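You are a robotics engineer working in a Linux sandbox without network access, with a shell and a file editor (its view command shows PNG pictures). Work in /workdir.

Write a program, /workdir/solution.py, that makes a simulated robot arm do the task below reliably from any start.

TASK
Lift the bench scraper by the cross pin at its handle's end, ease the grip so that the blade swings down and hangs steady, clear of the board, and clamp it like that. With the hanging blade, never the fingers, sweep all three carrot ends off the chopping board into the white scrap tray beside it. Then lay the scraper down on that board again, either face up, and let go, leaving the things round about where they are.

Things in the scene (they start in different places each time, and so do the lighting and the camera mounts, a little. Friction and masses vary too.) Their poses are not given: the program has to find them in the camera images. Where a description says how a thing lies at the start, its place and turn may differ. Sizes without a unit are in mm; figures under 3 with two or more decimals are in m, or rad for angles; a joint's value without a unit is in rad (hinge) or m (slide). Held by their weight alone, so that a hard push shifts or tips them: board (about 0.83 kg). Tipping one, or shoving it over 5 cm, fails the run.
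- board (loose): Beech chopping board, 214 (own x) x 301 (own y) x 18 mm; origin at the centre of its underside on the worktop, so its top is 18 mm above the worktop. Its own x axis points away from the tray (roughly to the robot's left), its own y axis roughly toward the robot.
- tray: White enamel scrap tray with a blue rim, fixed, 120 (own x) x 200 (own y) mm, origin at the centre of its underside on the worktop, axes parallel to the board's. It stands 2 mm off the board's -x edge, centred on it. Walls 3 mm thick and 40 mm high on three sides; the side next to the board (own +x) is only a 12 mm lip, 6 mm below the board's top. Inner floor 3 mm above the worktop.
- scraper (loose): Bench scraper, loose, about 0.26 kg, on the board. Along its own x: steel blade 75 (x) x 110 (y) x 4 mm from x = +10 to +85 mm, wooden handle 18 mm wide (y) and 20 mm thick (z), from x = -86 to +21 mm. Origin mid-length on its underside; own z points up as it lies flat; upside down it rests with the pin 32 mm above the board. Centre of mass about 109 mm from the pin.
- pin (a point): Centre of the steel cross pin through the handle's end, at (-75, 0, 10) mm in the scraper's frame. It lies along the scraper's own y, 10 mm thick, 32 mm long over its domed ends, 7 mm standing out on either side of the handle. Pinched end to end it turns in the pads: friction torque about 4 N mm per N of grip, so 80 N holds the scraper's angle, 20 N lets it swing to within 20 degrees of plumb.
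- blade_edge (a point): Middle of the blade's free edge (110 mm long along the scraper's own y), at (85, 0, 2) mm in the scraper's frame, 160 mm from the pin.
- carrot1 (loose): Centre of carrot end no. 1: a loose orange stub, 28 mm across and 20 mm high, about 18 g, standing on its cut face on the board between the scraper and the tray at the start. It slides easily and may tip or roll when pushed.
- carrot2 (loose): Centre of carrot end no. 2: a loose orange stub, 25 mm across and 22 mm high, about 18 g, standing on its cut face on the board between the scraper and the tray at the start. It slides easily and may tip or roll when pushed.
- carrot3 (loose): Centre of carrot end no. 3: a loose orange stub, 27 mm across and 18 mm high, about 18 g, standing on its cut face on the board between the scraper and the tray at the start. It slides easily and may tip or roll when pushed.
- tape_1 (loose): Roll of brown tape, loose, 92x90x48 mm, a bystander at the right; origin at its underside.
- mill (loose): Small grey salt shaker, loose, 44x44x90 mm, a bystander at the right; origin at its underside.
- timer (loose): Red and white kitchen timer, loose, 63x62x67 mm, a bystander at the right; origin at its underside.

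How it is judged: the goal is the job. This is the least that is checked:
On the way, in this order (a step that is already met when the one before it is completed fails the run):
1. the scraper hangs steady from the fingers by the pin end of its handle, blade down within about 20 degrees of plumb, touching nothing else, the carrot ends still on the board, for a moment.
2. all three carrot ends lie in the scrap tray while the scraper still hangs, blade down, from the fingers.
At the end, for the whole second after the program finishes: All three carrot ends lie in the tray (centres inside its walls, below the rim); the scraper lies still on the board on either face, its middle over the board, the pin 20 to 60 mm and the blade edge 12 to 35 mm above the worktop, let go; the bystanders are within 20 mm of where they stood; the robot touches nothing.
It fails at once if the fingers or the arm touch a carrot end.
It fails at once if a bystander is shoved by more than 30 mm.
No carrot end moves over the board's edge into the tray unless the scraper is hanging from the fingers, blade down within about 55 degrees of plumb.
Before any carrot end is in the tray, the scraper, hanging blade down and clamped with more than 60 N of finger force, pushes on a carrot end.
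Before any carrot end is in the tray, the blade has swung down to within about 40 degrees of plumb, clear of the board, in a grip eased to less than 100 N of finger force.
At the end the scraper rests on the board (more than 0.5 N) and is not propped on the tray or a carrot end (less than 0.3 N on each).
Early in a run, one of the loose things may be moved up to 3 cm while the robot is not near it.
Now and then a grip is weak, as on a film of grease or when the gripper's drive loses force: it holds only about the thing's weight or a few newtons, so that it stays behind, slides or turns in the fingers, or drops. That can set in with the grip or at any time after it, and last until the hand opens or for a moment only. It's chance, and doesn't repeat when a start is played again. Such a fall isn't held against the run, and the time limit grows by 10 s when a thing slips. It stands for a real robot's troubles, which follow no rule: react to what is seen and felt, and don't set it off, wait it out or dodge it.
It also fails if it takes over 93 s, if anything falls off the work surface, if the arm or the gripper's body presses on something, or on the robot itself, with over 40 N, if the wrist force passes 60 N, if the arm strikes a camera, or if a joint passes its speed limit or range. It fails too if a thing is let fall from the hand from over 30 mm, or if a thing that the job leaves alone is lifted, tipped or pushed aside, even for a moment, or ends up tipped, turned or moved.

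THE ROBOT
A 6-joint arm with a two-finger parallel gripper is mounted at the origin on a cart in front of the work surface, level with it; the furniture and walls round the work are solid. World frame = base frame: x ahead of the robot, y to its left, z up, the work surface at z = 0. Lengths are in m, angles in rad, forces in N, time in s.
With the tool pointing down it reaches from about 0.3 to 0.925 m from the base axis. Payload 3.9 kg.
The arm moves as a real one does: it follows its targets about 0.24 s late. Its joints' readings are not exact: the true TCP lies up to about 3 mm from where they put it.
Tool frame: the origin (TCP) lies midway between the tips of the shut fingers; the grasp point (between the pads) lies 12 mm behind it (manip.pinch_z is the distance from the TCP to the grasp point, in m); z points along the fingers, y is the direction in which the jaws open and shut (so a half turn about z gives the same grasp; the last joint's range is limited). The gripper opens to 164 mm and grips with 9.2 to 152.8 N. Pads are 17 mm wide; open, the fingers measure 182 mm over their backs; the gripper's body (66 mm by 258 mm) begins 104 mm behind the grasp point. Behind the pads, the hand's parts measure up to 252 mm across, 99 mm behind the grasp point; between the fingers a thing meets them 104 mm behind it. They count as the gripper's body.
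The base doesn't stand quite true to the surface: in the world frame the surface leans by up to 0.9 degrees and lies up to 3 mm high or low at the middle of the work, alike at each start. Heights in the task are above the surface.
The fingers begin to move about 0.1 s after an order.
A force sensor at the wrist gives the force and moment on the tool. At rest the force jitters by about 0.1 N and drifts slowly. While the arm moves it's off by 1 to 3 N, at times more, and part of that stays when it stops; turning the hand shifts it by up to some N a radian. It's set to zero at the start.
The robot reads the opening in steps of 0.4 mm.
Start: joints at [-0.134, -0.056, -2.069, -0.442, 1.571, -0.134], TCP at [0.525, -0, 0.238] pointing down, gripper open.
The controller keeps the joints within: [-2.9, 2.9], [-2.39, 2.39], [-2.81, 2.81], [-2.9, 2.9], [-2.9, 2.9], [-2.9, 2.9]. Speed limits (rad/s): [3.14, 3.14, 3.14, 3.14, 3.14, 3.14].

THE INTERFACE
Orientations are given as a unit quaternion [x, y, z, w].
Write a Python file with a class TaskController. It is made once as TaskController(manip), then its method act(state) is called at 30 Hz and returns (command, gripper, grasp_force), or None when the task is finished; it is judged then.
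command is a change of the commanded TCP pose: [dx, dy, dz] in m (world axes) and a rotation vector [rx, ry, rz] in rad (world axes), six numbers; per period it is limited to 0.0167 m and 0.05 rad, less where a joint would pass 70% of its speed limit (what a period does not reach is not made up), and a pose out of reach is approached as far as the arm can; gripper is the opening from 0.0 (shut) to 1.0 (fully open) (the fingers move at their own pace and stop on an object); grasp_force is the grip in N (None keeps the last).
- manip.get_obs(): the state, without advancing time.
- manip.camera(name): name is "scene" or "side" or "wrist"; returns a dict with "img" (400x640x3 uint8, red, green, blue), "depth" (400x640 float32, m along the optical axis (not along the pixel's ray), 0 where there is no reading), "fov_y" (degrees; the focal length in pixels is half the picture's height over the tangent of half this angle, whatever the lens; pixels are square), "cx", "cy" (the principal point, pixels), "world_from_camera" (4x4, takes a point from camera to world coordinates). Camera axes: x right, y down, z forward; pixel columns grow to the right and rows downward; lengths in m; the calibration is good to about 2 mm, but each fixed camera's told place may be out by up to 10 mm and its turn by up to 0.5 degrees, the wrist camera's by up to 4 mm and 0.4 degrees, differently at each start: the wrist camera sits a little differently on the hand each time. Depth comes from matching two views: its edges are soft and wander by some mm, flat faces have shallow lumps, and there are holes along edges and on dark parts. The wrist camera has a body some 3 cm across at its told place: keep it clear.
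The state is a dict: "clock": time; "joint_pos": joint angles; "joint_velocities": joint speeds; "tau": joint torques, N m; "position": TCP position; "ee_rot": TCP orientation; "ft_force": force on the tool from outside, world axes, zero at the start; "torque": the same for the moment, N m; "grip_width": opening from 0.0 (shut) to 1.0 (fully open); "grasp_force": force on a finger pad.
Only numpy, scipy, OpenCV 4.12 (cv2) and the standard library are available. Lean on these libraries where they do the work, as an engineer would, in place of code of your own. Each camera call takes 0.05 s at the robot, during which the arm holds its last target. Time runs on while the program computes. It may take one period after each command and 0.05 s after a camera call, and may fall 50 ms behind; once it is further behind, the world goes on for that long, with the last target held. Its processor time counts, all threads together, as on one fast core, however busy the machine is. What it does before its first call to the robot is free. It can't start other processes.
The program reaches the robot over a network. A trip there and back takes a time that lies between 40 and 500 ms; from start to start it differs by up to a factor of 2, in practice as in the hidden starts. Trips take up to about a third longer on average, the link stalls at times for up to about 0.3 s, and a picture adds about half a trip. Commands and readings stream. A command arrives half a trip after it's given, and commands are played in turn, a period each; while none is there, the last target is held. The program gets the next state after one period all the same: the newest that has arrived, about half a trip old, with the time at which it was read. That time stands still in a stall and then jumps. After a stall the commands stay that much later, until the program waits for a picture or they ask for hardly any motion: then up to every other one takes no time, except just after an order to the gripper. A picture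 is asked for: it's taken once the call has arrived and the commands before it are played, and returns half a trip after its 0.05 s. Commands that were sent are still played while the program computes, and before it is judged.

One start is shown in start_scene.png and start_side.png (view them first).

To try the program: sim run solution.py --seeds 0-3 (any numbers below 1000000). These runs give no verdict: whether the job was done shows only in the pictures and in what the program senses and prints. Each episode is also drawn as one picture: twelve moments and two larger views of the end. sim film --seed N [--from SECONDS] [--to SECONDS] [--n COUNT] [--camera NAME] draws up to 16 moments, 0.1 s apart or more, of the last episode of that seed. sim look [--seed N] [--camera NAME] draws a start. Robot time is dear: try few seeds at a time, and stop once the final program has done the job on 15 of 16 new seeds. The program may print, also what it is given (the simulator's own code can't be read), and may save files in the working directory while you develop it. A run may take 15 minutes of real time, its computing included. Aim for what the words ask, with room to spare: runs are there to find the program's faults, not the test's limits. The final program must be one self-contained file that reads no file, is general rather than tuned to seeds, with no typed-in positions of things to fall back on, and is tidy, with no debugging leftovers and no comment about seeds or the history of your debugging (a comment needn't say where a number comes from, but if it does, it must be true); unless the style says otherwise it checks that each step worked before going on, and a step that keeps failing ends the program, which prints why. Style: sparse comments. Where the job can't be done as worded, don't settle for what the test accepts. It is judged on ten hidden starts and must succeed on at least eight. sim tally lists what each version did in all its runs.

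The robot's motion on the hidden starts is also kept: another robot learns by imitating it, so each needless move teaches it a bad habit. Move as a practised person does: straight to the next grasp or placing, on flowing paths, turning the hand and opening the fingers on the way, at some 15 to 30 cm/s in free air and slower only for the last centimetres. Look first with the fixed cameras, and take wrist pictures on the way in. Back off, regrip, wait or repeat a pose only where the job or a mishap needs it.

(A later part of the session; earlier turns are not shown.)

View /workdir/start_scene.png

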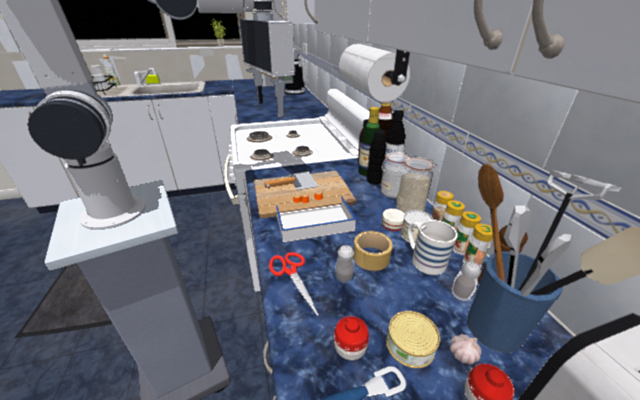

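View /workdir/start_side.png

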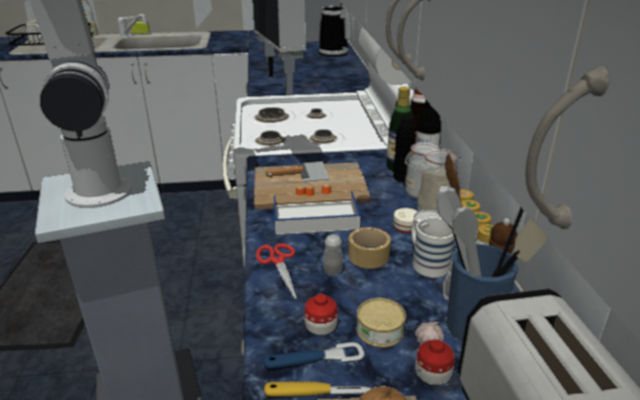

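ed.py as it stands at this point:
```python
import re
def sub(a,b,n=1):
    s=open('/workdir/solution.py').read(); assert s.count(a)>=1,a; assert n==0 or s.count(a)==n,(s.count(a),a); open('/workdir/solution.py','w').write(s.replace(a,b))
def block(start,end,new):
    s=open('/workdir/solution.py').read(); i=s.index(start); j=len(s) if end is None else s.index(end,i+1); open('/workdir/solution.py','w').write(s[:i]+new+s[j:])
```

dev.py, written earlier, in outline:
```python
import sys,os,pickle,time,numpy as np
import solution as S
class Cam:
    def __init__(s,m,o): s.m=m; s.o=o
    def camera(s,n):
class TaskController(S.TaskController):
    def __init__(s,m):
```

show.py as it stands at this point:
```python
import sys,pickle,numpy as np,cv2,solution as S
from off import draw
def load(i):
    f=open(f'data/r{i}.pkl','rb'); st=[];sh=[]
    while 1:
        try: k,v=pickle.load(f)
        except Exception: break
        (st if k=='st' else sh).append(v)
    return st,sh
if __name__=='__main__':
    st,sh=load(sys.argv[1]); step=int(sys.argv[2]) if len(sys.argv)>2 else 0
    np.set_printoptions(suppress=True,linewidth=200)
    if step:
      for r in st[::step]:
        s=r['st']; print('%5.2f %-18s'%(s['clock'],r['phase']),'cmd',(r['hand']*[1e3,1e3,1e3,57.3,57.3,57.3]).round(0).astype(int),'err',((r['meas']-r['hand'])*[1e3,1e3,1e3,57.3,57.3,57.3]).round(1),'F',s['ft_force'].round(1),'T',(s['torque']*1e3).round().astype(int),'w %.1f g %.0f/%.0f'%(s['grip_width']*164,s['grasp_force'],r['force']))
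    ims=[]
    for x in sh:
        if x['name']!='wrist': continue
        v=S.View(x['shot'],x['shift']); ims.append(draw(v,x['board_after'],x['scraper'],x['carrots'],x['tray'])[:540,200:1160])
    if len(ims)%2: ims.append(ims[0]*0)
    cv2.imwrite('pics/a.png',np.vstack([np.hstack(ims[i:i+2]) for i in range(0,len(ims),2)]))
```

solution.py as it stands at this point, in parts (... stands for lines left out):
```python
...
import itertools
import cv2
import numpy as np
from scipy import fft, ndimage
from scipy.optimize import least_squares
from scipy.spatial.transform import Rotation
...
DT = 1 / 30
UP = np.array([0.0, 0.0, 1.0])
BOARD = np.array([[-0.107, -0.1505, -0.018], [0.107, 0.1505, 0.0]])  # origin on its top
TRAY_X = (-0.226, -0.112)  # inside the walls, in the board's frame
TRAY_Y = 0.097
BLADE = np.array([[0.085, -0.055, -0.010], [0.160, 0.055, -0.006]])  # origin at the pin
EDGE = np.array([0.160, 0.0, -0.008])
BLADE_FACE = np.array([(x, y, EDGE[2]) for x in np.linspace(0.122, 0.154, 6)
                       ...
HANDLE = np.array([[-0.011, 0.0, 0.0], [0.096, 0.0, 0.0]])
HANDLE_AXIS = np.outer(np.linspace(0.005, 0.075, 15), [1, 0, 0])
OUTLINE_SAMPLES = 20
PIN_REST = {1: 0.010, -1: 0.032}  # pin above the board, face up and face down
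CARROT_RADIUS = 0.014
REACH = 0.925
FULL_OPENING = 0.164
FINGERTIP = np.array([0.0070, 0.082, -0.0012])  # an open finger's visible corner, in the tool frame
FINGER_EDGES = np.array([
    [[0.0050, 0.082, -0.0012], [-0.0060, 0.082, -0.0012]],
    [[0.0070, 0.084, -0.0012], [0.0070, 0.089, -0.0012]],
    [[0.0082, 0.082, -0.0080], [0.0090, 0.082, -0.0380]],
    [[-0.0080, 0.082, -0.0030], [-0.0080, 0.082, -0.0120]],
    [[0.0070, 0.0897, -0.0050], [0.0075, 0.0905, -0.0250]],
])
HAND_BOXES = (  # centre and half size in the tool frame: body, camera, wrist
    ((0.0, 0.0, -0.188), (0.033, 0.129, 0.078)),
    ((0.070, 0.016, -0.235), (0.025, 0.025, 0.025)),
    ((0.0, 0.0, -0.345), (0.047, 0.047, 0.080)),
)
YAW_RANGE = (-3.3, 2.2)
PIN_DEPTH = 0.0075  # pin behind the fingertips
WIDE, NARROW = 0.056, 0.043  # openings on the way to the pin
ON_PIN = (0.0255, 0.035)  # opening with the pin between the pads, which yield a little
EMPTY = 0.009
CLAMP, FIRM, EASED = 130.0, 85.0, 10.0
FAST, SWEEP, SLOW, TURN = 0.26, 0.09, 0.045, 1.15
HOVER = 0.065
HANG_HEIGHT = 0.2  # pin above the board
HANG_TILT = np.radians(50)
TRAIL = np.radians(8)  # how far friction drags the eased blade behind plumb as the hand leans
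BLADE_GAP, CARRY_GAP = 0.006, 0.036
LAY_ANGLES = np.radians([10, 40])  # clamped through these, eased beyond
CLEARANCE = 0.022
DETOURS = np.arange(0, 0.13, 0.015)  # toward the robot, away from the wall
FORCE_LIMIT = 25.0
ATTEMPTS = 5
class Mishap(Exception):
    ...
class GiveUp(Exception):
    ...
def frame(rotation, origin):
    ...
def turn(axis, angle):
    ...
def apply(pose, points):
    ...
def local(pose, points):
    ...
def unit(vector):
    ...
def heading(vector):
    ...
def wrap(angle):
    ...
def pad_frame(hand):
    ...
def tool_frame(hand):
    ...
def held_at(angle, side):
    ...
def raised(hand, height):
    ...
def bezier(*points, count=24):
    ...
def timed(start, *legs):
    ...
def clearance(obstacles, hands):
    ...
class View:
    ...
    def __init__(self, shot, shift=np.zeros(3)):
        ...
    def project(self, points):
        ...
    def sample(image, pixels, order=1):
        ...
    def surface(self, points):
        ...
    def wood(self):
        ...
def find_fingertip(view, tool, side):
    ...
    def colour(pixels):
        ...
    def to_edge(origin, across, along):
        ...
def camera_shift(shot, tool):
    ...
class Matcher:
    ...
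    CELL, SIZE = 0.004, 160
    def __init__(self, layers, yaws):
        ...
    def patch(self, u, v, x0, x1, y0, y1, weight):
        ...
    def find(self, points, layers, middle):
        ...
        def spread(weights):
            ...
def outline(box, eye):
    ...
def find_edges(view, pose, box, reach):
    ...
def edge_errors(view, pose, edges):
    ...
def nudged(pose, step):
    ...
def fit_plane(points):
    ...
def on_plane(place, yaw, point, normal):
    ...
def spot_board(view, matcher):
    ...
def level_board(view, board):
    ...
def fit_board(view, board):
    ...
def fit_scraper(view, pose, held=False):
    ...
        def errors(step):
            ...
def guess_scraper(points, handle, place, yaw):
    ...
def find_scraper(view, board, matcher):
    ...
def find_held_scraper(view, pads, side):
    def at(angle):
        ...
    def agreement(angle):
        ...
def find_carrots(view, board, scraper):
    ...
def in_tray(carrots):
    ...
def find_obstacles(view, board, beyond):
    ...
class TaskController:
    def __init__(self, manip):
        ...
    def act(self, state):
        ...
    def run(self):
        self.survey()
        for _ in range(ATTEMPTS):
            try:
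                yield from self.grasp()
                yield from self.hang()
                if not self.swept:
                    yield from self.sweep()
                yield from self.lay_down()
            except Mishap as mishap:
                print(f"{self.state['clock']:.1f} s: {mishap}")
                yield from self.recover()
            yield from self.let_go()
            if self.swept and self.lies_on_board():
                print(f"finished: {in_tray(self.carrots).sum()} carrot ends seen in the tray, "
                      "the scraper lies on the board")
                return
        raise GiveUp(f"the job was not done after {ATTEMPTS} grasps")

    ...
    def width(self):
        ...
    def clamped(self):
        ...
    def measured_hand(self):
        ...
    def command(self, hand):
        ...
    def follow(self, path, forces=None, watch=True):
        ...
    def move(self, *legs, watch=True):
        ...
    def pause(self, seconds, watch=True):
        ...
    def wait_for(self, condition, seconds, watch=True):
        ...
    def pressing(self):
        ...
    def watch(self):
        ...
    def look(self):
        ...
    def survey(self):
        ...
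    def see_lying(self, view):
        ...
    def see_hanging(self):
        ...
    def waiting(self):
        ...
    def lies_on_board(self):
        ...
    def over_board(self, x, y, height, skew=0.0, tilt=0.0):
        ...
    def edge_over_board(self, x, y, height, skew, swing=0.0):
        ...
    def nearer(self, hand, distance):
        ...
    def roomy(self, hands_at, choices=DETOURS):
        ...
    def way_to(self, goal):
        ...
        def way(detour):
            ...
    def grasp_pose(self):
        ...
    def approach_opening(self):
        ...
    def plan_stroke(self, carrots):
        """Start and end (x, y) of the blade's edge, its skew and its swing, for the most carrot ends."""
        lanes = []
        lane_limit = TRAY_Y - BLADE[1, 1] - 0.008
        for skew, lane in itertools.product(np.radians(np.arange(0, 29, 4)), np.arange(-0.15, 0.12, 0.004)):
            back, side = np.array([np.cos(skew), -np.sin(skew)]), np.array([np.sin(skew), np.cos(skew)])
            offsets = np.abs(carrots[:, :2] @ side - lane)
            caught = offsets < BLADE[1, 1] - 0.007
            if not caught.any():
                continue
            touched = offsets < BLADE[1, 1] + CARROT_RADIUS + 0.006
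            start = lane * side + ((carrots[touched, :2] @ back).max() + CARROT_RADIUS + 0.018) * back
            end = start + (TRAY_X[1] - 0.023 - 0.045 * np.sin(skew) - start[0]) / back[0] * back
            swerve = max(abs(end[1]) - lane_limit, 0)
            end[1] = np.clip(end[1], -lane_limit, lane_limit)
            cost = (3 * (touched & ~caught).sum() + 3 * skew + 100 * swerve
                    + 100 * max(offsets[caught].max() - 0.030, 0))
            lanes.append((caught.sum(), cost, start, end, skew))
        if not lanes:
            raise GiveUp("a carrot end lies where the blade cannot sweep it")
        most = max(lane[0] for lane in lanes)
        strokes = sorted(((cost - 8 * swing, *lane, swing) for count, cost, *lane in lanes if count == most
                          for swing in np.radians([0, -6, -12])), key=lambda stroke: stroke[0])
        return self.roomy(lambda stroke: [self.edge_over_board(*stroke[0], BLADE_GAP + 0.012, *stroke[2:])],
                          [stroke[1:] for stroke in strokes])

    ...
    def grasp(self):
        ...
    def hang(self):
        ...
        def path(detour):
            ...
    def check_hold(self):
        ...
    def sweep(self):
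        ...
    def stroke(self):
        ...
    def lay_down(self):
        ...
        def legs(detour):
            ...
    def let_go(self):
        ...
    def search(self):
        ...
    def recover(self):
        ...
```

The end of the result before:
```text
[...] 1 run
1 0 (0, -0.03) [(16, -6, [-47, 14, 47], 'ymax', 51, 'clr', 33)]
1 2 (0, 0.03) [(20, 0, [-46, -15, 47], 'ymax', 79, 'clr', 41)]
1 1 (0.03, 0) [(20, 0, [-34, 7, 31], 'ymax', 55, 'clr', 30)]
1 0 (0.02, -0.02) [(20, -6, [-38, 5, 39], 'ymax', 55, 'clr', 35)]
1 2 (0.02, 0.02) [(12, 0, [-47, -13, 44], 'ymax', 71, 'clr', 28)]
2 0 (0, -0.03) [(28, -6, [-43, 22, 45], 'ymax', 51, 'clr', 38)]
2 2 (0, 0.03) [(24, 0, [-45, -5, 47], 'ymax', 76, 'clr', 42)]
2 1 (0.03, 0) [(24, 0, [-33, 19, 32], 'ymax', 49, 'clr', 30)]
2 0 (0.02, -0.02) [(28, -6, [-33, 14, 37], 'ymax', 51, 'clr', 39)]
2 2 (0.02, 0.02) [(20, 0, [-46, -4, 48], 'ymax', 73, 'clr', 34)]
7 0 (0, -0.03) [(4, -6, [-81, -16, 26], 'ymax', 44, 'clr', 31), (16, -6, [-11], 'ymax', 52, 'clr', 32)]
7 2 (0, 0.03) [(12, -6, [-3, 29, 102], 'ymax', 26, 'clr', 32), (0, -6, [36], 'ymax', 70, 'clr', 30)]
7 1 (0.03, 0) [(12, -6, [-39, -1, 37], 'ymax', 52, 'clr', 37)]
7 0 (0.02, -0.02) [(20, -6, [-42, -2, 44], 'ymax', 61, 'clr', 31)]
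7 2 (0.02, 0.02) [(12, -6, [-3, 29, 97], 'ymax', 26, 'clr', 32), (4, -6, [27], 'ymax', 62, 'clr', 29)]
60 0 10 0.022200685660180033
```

```bash
cd /workdir; cat > e11.py <<'E'
from ed import *
sub("caught = offsets < BLADE[1, 1] - 0.007","caught = offsets < BLADE[1, 1] - 0.009")
sub("""            yield from self.let_go()
""","""            yield from self.let_go()
            if self.scraper is None:
                yield from self.search()
""")
E
python3 e11.py; cat > i_two.py <<'E'
import sys; sys.path.insert(0,'/workdir')
import dev,numpy as np
class TaskController(dev.TaskController):
    k=0; n=0
    def stroke(s):
        s.k+=1
        if s.k==2: s.carrots=s.carrots[np.argsort(s.carrots[:,1])][2:]+[0,0.03,0]
        return (yield from super().stroke())
    def act(s,st):
        r=super().act(st)
        if s.k==1:
            s.n+=1
            if 3<s.n<9: return r[0],r[1],9.2
        return r
E
sim run i_two.py --seeds 30 | grep -v drawn; python3 show.py 25
```

View /workdir/pics/a.png

```text
seed 30: ran (20.37 s, 0.13 s of it while the program computed)
  peaks (forces smoothed over 0.04 s; joint_speed as a share of its limit): {'wrist_N': 5.79, 'joint_speed': 0.44}
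  printed:
    /workdir/data/r25.pkl
    0.0 look cpu 0.48 pin [ 82.7 125.2  10. ] [0.01 0.01 1.  ] pads None car [[-58, -3], [-69, 39], [-75, -35]] boardz 17.2
    1.8 look cpu 0.18 pin [ 82.1 126.8  10.1] [0.01 0.   1.  ] pads None car [[-68, 40], [-57, 2], [-74, -31]] boardz 17.8
    7.8 look cpu 0.12 pin [-35.9  33.9 195.8] [-1.    0.01 -0.  ] pads [ 3.6 -0.1  2.5] car [[-62, 0], [-70, 41], [-79, -33]] boardz 17.8
    8.4 s: the clamp went slack
    8.8 look cpu 0.13 pin [-37.9  11.9 191. ] [-1.    0.01  0.01] pads [ 3.4 -0.3  2.1] car [[-71, 71]] boardz 17.8
    11.5 look cpu 0.10 pin [-107.7   33.1  193.1] [-1.    0.02 -0.  ] pads [ 3.8 -0.   2.1] car [[-134, -4], [-137, 38], [-79, -34]] boardz 17.8
    14.4 look cpu 0.12 pin [-107.   -15.3  193.4] [-1.    0.01  0.01] pads [ 3.8 -0.2  2.4] car [[-134, -3], [-140, 38], [-130, -35]] boardz 17.8
    finished: 3 carrot ends seen in the tray, the scraper lies on the board
    18.5 look cpu 0.15 pin [86.8 29.1  9.1] [0.01 0.01 1.  ] pads None car [[-134, -3], [-140, 38], [-130, -35]] boardz 17.8
1 run
```

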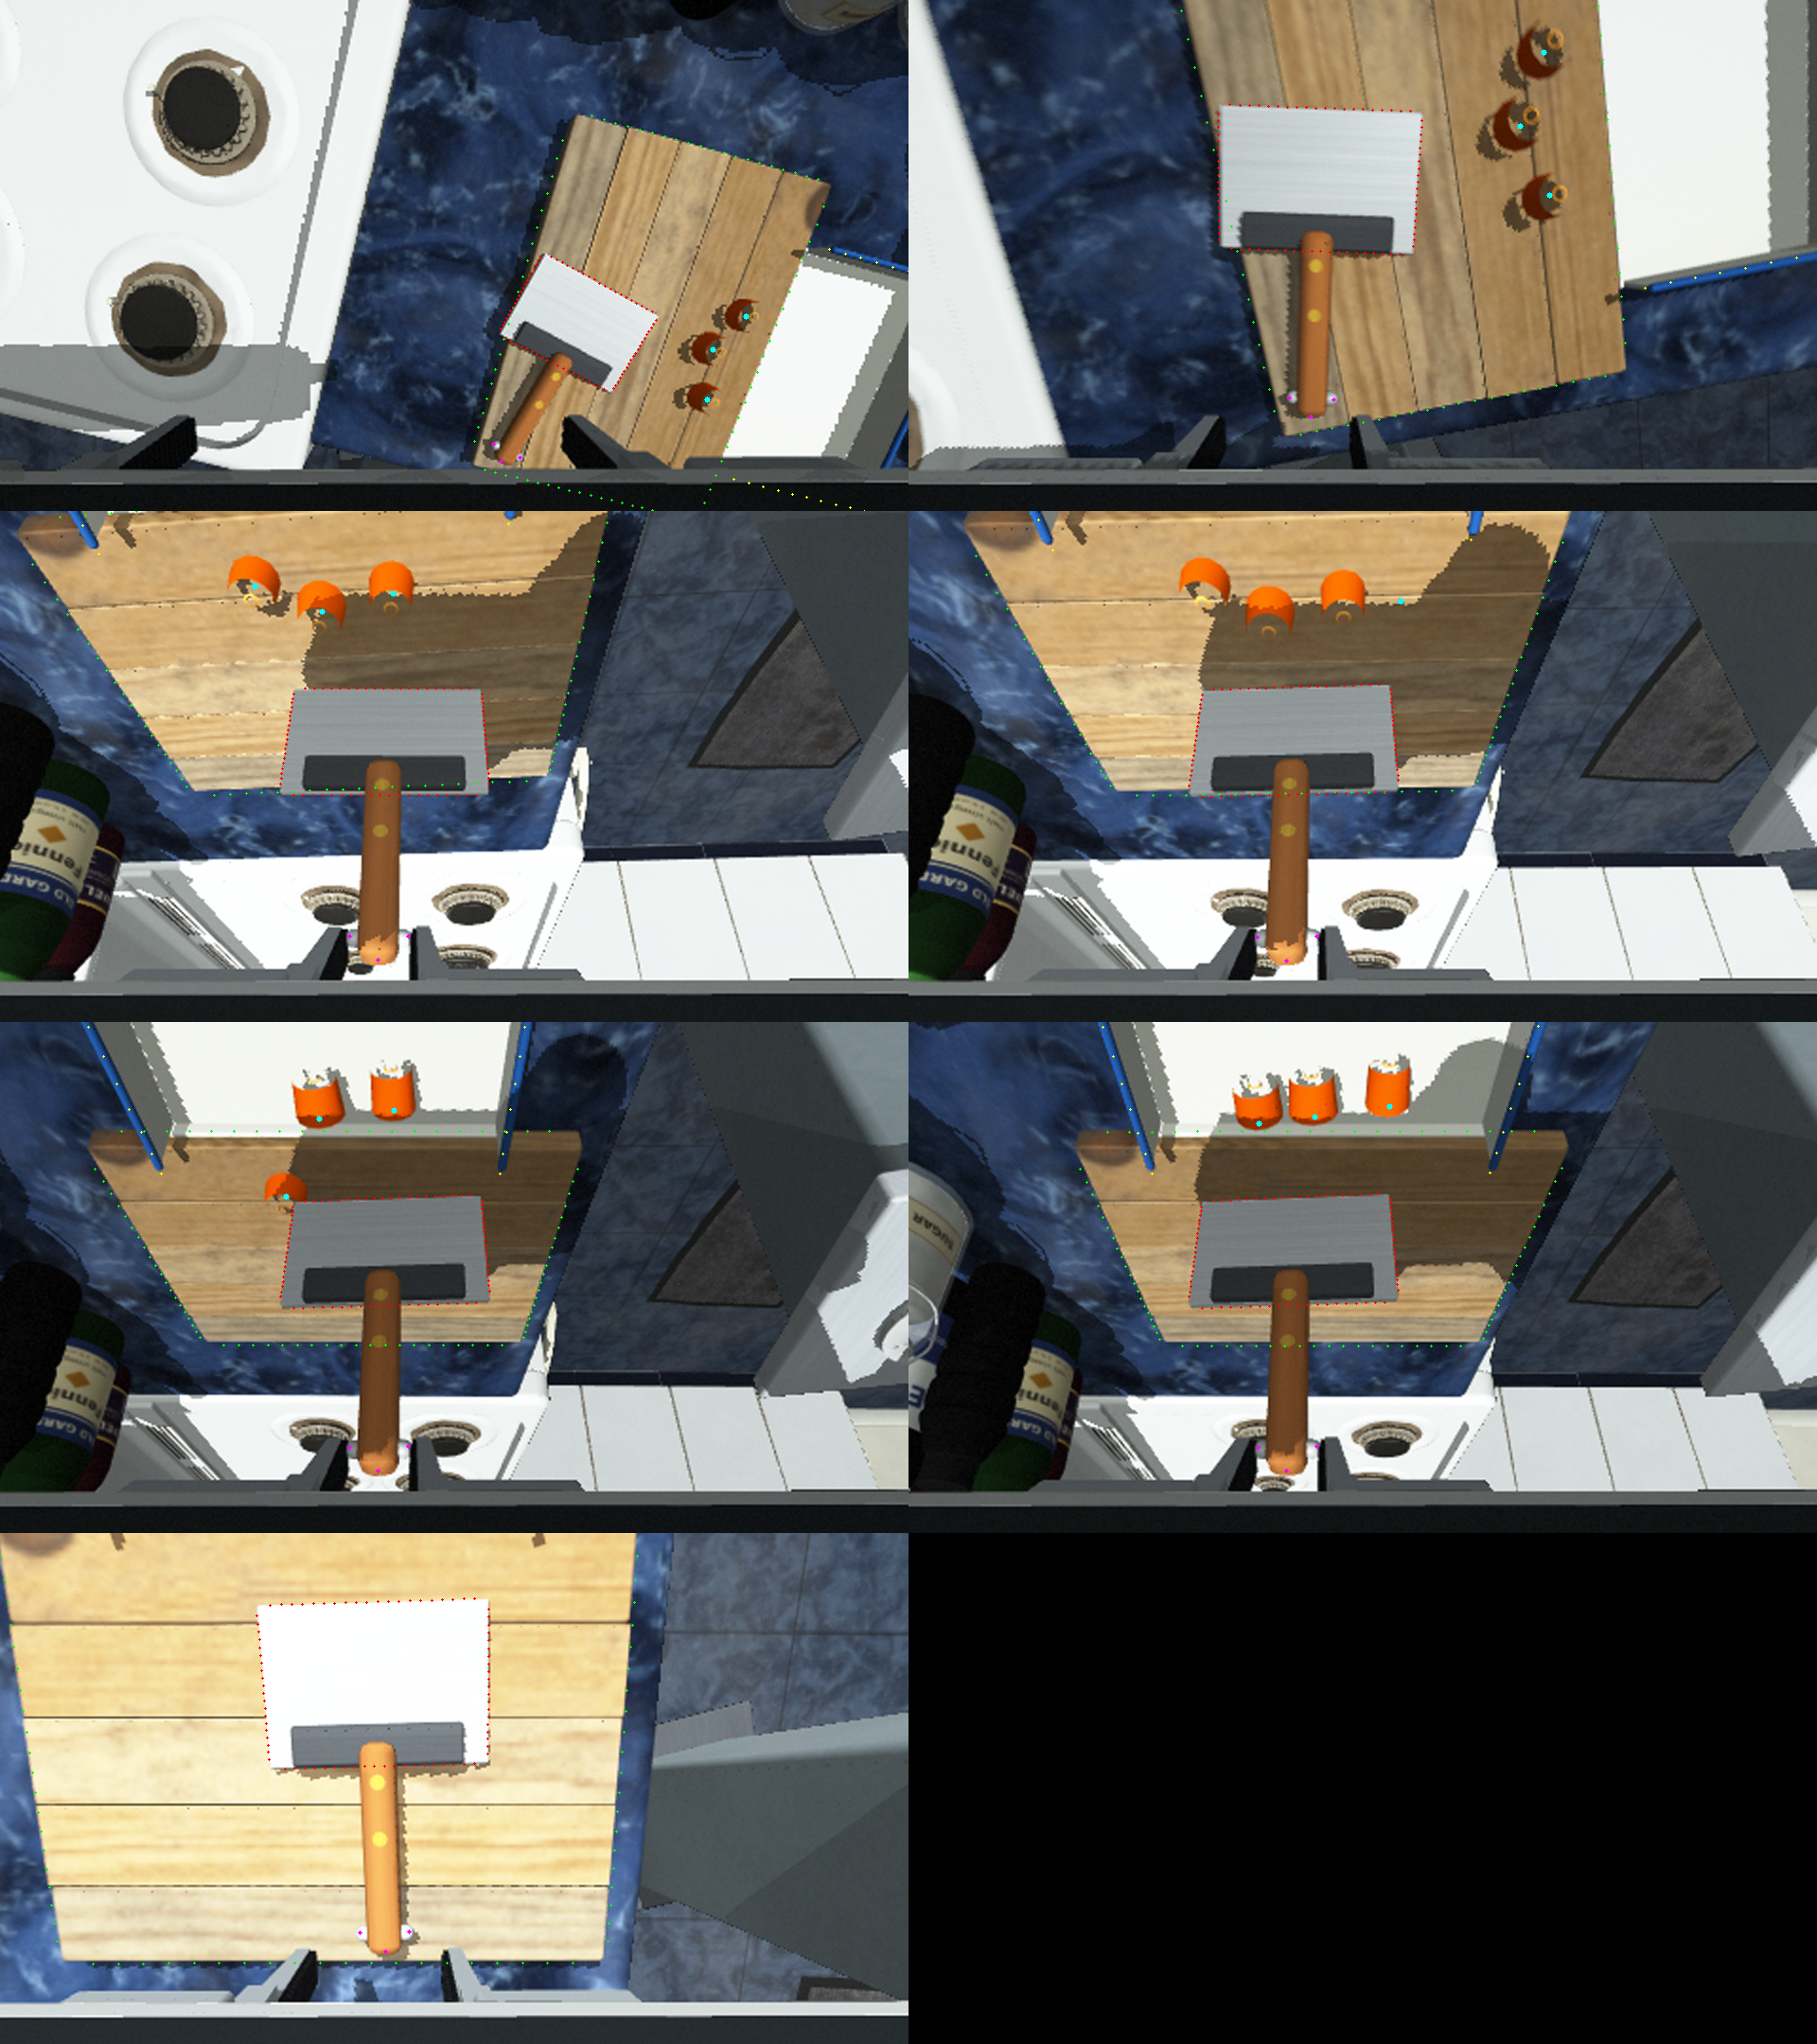

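```bash
cd /workdir; python3 - <<'E'
import ast,re
s=open('solution.py').read(); t=ast.parse(s)
names=[n.name for n in ast.walk(t) if isinstance(n,(ast.FunctionDef,ast.ClassDef))]+re.findall(r'\b[A-Z_]{3,}\b',s)
print([n for n in set(names) if len(re.findall(r'\b'+n+r'\b',s))<2], max(map(len,s.splitlines())))
E
grep -n "#" solution.py; md5sum solution.py; sim run solution.py --seeds 100-107
```

```text
['act', 'MORPH_GRADIENT', 'TaskController'] 110
19:BOARD = np.array([[-0.107, -0.1505, -0.018], [0.107, 0.1505, 0.0]])  # origin on its top
20:TRAY_X = (-0.226, -0.112)  # inside the walls, in the board's frame
22:BLADE = np.array([[0.085, -0.055, -0.010], [0.160, 0.055, -0.006]])  # origin at the pin
29:PIN_REST = {1: 0.010, -1: 0.032}  # pin above the board, face up and face down
34:FINGERTIP = np.array([0.0070, 0.082, -0.0012])  # an open finger's visible corner, in the tool frame
42:HAND_BOXES = (  # centre and half size in the tool frame: body, camera, wrist
49:PIN_DEPTH = 0.0075  # pin behind the fingertips
50:WIDE, NARROW = 0.056, 0.043  # openings on the way to the pin
51:ON_PIN = (0.0255, 0.035)  # opening with the pin between the pads, which yield a little
56:HANG_HEIGHT = 0.2  # pin above the board
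58:TRAIL = np.radians(8)  # how far friction drags the eased blade behind plumb as the hand leans
60:LAY_ANGLES = np.radians([10, 40])  # clamped through these, eased beyond
62:DETOURS = np.arange(0, 0.13, 0.015)  # toward the robot, away from the wall
75:# ---------------------------------------------------------------- geometry
158:# ---------------------------------------------------------------- vision
421:    steel = grey * np.where(points[:, 2] > board[2, 3] - 0.006, 1.0, 0.4)  # the tray's floor is lower
482:    points = np.r_[points, points + 0.03 * board[:3, 0]]  # their far ends are hidden
489:# ---------------------------------------------------------------- the job
504:        self.board = self.tray = None  # the tray's frame is the board's as first seen
507:        self.in_pads = None  # the scraper's pose in the pads while it is held
508:        self.side = 1  # which face of the hanging blade is toward the wrist camera
509:        self.deeper = 0.0  # added reach after the fingers have missed the pin
542:    # Motion
594:    # Looking
652:    # Planning
746:    # Steps
856:        gaps = np.linspace(0.012, 0.002, 7) if self.clamped() else np.zeros(7)  # a slack blade is dragged
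b500ced0010163e904ab1812813040bc  solution.py
seed 100: ran (16.89 s, 0.22 s of it while the program computed)
  peaks (forces smoothed over 0.04 s; joint_speed as a share of its limit): {'wrist_N': 16.66, 'joint_speed': 0.33}
  printed:
    finished: 3 carrot ends seen in the tray, the scraper lies on the board
seed 101: ran (18.02 s, 0.13 s of it while the program computed)
  peaks (forces smoothed over 0.04 s; joint_speed as a share of its limit): {'wrist_N': 5.24, 'joint_speed': 0.32}
  printed:
    finished: 3 carrot ends seen in the tray, the scraper lies on the board
seed 102: ran (17.28 s, 0.06 s of it while the program computed)
  peaks (forces smoothed over 0.04 s; joint_speed as a share of its limit): {'wrist_N': 6.09, 'joint_speed': 0.33}
  printed:
    finished: 3 carrot ends seen in the tray, the scraper lies on the board
seed 103: ran (17.57 s, 0.16 s of it while the program computed)
  peaks (forces smoothed over 0.04 s; joint_speed as a share of its limit): {'wrist_N': 5.86, 'joint_speed': 0.35}
  printed:
    finished: 3 carrot ends seen in the tray, the scraper lies on the board
seed 104: ran (16.37 s, 0.07 s of it while the program computed)
  peaks (forces smoothed over 0.04 s; joint_speed as a share of its limit): {'wrist_N': 5.69, 'joint_speed': 0.34}
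  printed:
    finished: 3 carrot ends seen in the tray, the scraper lies on the board
seed 105: ran (17.35 s, 0.08 s of it while the program computed)
  peaks (forces smoothed over 0.04 s; joint_speed as a share of its limit): {'wrist_N': 5.9, 'joint_speed': 0.33}
  printed:
    finished: 3 carrot ends seen in the tray, the scraper lies on the board
seed 106: ran (17.02 s, 0.12 s of it while the program computed)
  peaks (forces smoothed over 0.04 s; joint_speed as a share of its limit): {'wrist_N': 3.95, 'joint_speed': 0.37}
  printed:
    finished: 3 carrot ends seen in the tray, the scraper lies on the board
seed 107: ran (17.01 s, 0.07 s of it while the program computed)
  peaks (forces smoothed over 0.04 s; joint_speed as a share of its limit): {'wrist_N': 4.99, 'joint_speed': 0.38}
  printed:
    finished: 3 carrot ends seen in the tray, the scraper lies on the board
seed 100 drawn, picture: /workdir/pics/film_46_100.png
seed 101 drawn, picture: /workdir/pics/film_46_101.png
seed 102 drawn, picture: /workdir/pics/film_46_102.png
seed 103 drawn, picture: /workdir/pics/film_46_103.png
seed 104 drawn, picture: /workdir/pics/film_46_104.png
seed 105 drawn, picture: /workdir/pics/film_46_105.png
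seed 106 drawn, picture: /workdir/pics/film_46_106.png
seed 107 drawn, picture: /workdir/pics/film_46_107.png
8 run
```

```bash
cd /workdir; sim run solution.py --seeds 108-115 | grep -v drawn; sim film --seed 100 --from 3 --to 15.5 --n 16 --camera wrist; python3 - <<'E'
import cv2,glob,numpy as np
ims=[]
for s in range(100,116):
    a=cv2.imread(glob.glob(f'/workdir/pics/film_*_{s}.png')[0]); b=cv2.resize(a[820:1000,780:1020],None,fx=2,fy=2,interpolation=cv2.INTER_CUBIC); cv2.putText(b,str(s),(5,25),0,.8,(0,255,255),2); ims.append(b)
cv2.imwrite('/workdir/pics/a.png',np.vstack([np.hstack(ims[i:i+4]) for i in range(0,16,4)]))
E
ls pics/part*
```

View /workdir/pics/a.png

```text
seed 108: ran (16.69 s, 0.07 s of it while the program computed)
  peaks (forces smoothed over 0.04 s; joint_speed as a share of its limit): {'wrist_N': 4.19, 'joint_speed': 0.35}
  printed:
    finished: 3 carrot ends seen in the tray, the scraper lies on the board
seed 109: ran (16.54 s, 0.12 s of it while the program computed)
  peaks (forces smoothed over 0.04 s; joint_speed as a share of its limit): {'wrist_N': 4.37, 'joint_speed': 0.36}
  printed:
    finished: 3 carrot ends seen in the tray, the scraper lies on the board
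seed 110: ran (17.18 s, 0.09 s of it while the program computed)
  peaks (forces smoothed over 0.04 s; joint_speed as a share of its limit): {'wrist_N': 5.06, 'joint_speed': 0.37}
  printed:
    finished: 3 carrot ends seen in the tray, the scraper lies on the board
seed 111: ran (16.36 s, 0.07 s of it while the program computed)
  peaks (forces smoothed over 0.04 s; joint_speed as a share of its limit): {'wrist_N': 5.21, 'joint_speed': 0.32}
  printed:
    finished: 3 carrot ends seen in the tray, the scraper lies on the board
seed 112: ran (16.59 s, 0.08 s of it while the program computed)
  peaks (forces smoothed over 0.04 s; joint_speed as a share of its limit): {'wrist_N': 4.7, 'joint_speed': 0.33}
  printed:
    finished: 3 carrot ends seen in the tray, the scraper lies on the board
seed 113: ran (22.85 s, 0.1 s of it while the program computed)
  peaks (forces smoothed over 0.04 s; joint_speed as a share of its limit): {'wrist_N': 5.44, 'joint_speed': 0.4}
  printed:
    5.1 s: the scraper slipped out of the fingers
    finished: 3 carrot ends seen in the tray, the scraper lies on the board
seed 114: ran (15.7 s, 0.11 s of it while the program computed)
  peaks (forces smoothed over 0.04 s; joint_speed as a share of its limit): {'wrist_N': 4.29, 'joint_speed': 0.36}
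  printed:
    finished: 3 carrot ends seen in the tray, the scraper lies on the board
seed 115: ran (17.12 s, 0.15 s of it while the program computed)
  peaks (forces smoothed over 0.04 s; joint_speed as a share of its limit): {'wrist_N': 5.01, 'joint_speed': 0.35}
  printed:
    finished: 3 carrot ends seen in the tray, the scraper lies on the board
8 run
picture: /workdir/pics/part_1_100.png
pics/part_0_1.png
pics/part_1_100.png
```

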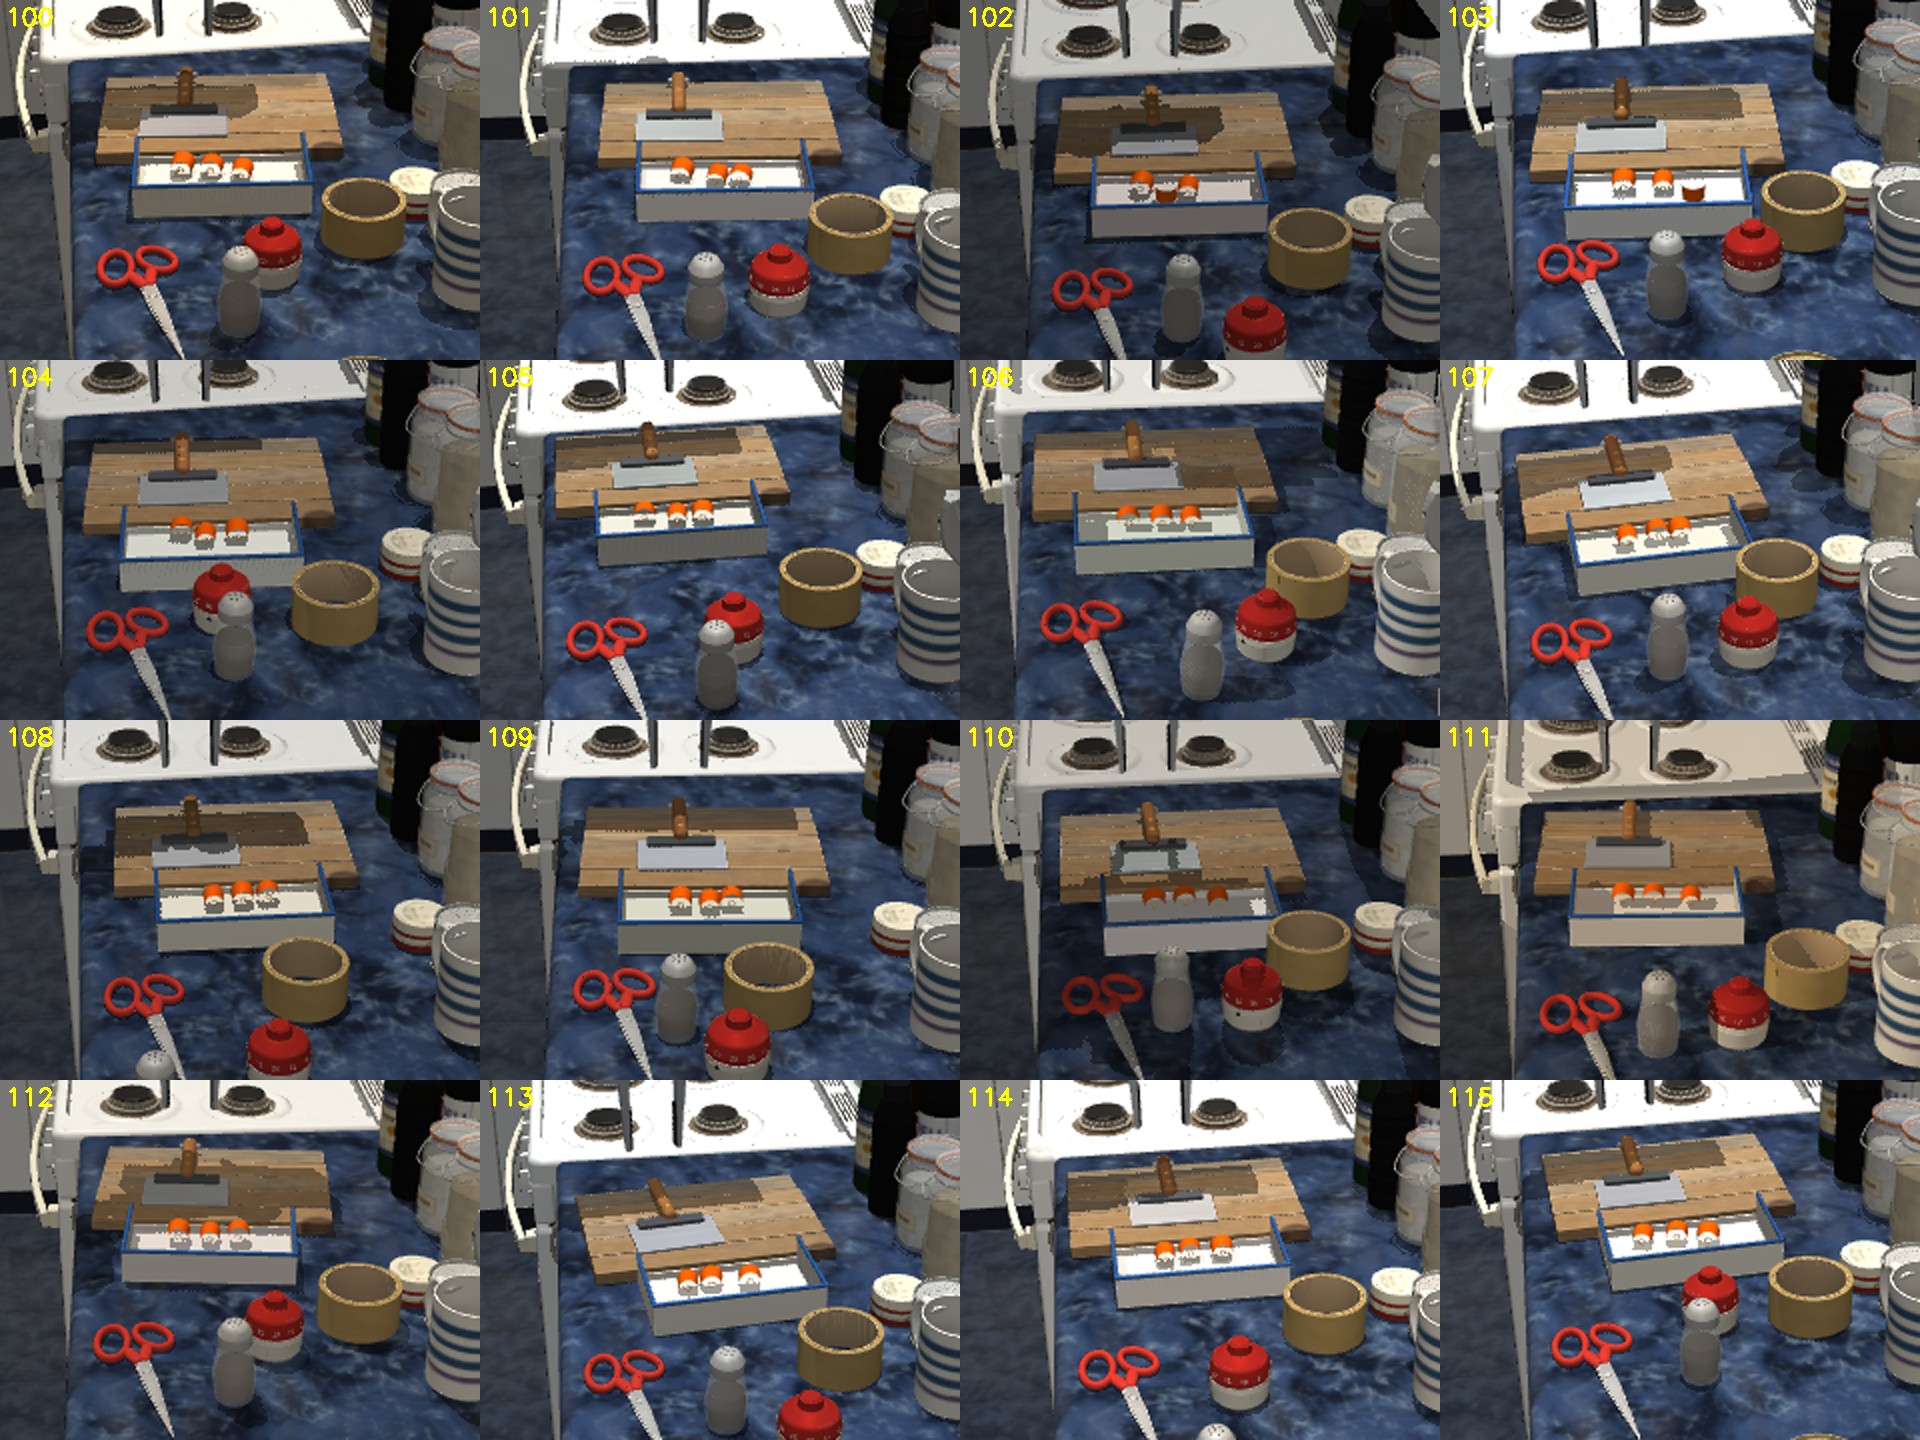

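```bash
cd /workdir; sim film --seed 113 --from 3.6 --to 13.5 --n 16 --camera wrist; sim tally | tail -30; md5sum solution.py
```

View /workdir/pics/part_1_100.png

View /workdir/pics/part_2_113.png

```text
picture: /workdir/pics/part_2_113.png
versions 1-1: 4 runs
version 2, probe.py: 8 runs, on seeds 4-11; peak wrist force 0 N, highest fall 0 mm, largest shift of a thing to be left alone 0 mm
version 3, dev.py: 1 runs, on seeds 1; peak wrist force 6 N, highest fall 2 mm, largest shift of a thing to be left alone 0 mm
version 4, dev.py: 13 runs, on seeds 4-7,20-27; peak wrist force 56 N, highest fall 3 mm, largest shift of a thing to be left alone 0 mm
version 5, i_hang.py: 1 runs, on seeds 7; peak wrist force 4 N, highest fall 26 mm, largest shift of a thing to be left alone 0 mm
version 6, i_sweep.py: 4 runs, on seeds 8-9; peak wrist force 6 N, highest fall 26 mm, largest shift of a thing to be left alone 0 mm
version 7, i_weak.py: 1 runs, on seeds 7; peak wrist force 17 N, highest fall 3 mm, largest shift of a thing to be left alone 0 mm
version 8, touch.py: 2 runs, on seeds 4-5; peak wrist force 23 N, highest fall 0 mm, largest shift of a thing to be left alone 0 mm
version 9, i_lift.py: 1 runs, on seeds 10; peak wrist force 6 N, highest fall 3 mm, largest shift of a thing to be left alone 0 mm
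version 10, i_turn.py: 1 runs, on seeds 11; peak wrist force 6 N, highest fall 49 mm, largest shift of a thing to be left alone 0 mm
version 11, i_lay.py: 1 runs, on seeds 12; peak wrist force 7 N, highest fall 39 mm, largest shift of a thing to be left alone 0 mm
version 12, i_two.py: 1 runs, on seeds 30; peak wrist force 6 N, highest fall 2 mm, largest shift of a thing to be left alone 0 mm
version 13, solution.py as it stands: 16 runs, on seeds 100-115; peak wrist force 17 N, highest fall 15 mm, largest shift of a thing to be left alone 0 mm
b500ced0010163e904ab1812813040bc  solution.py
```

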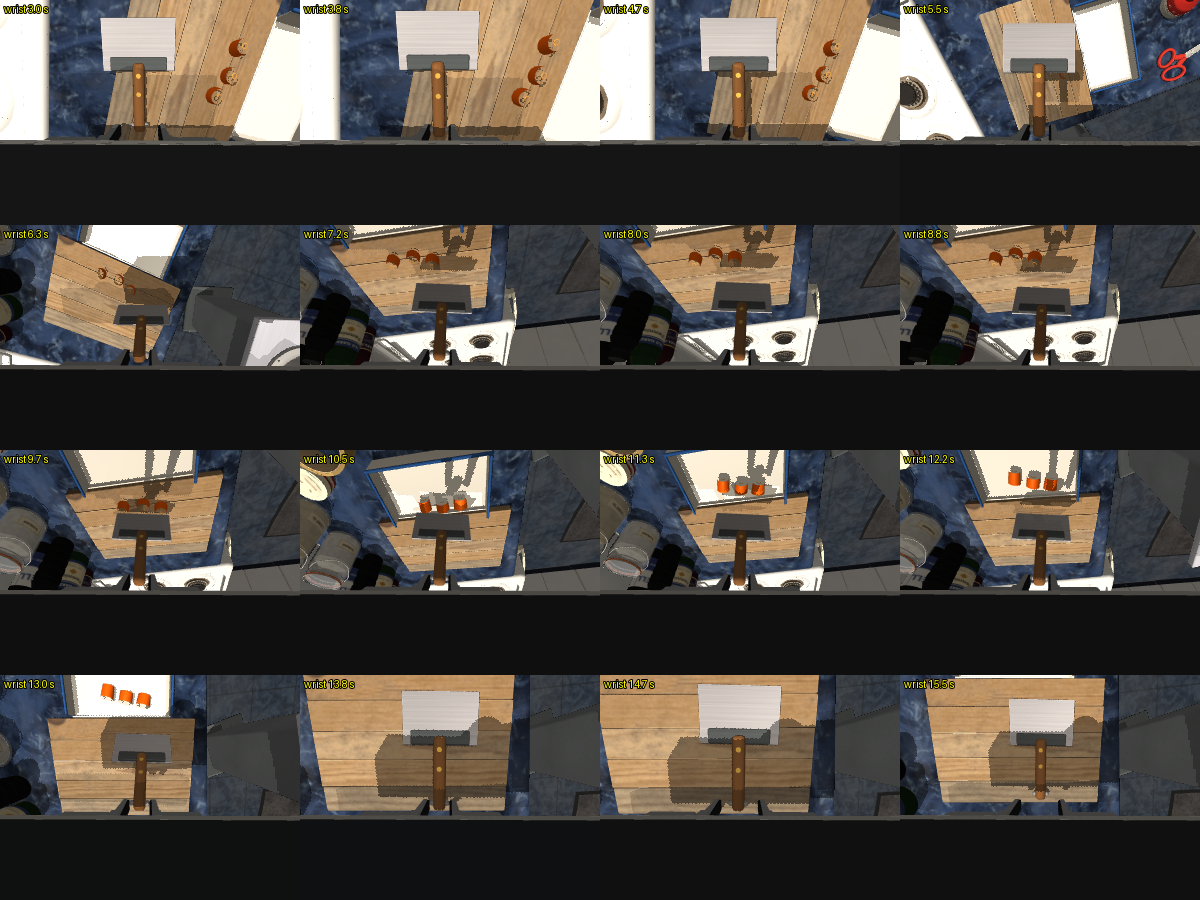

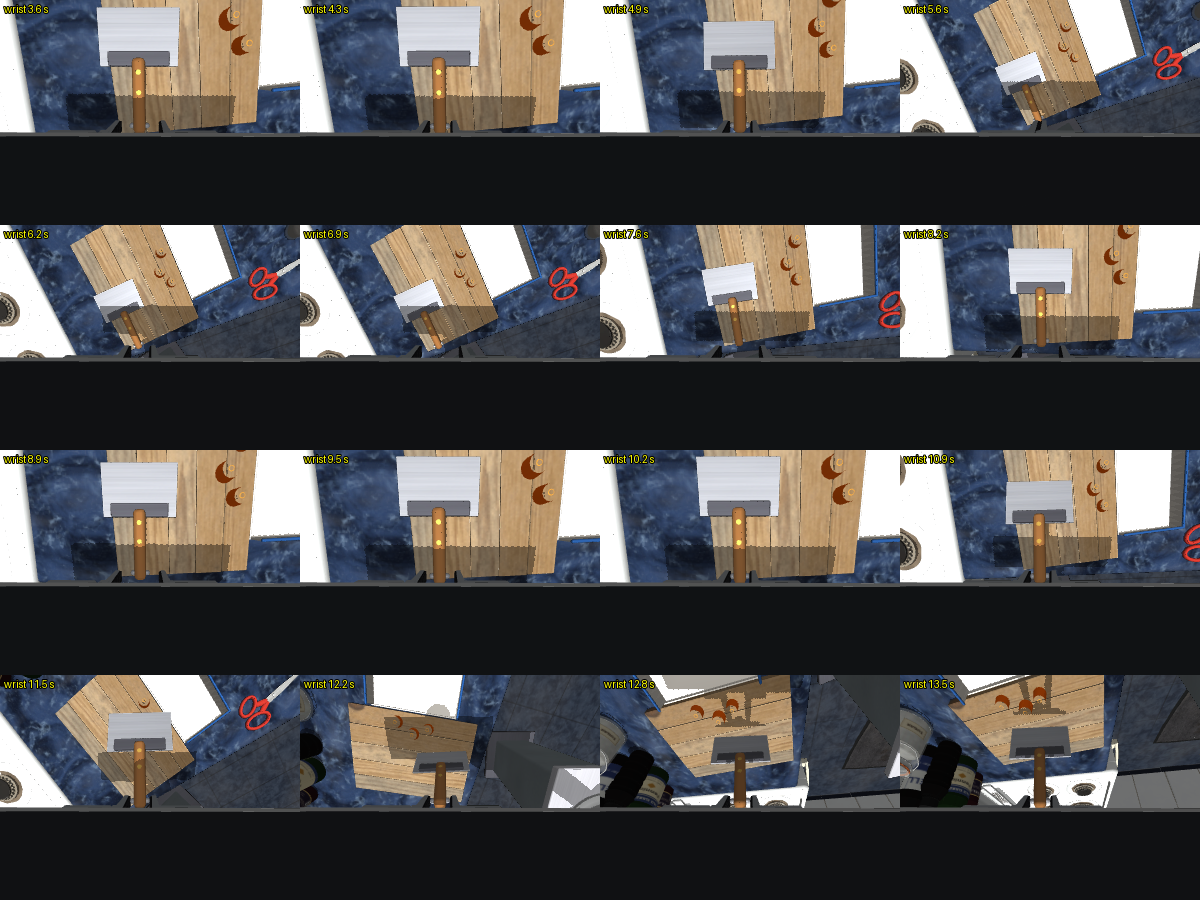

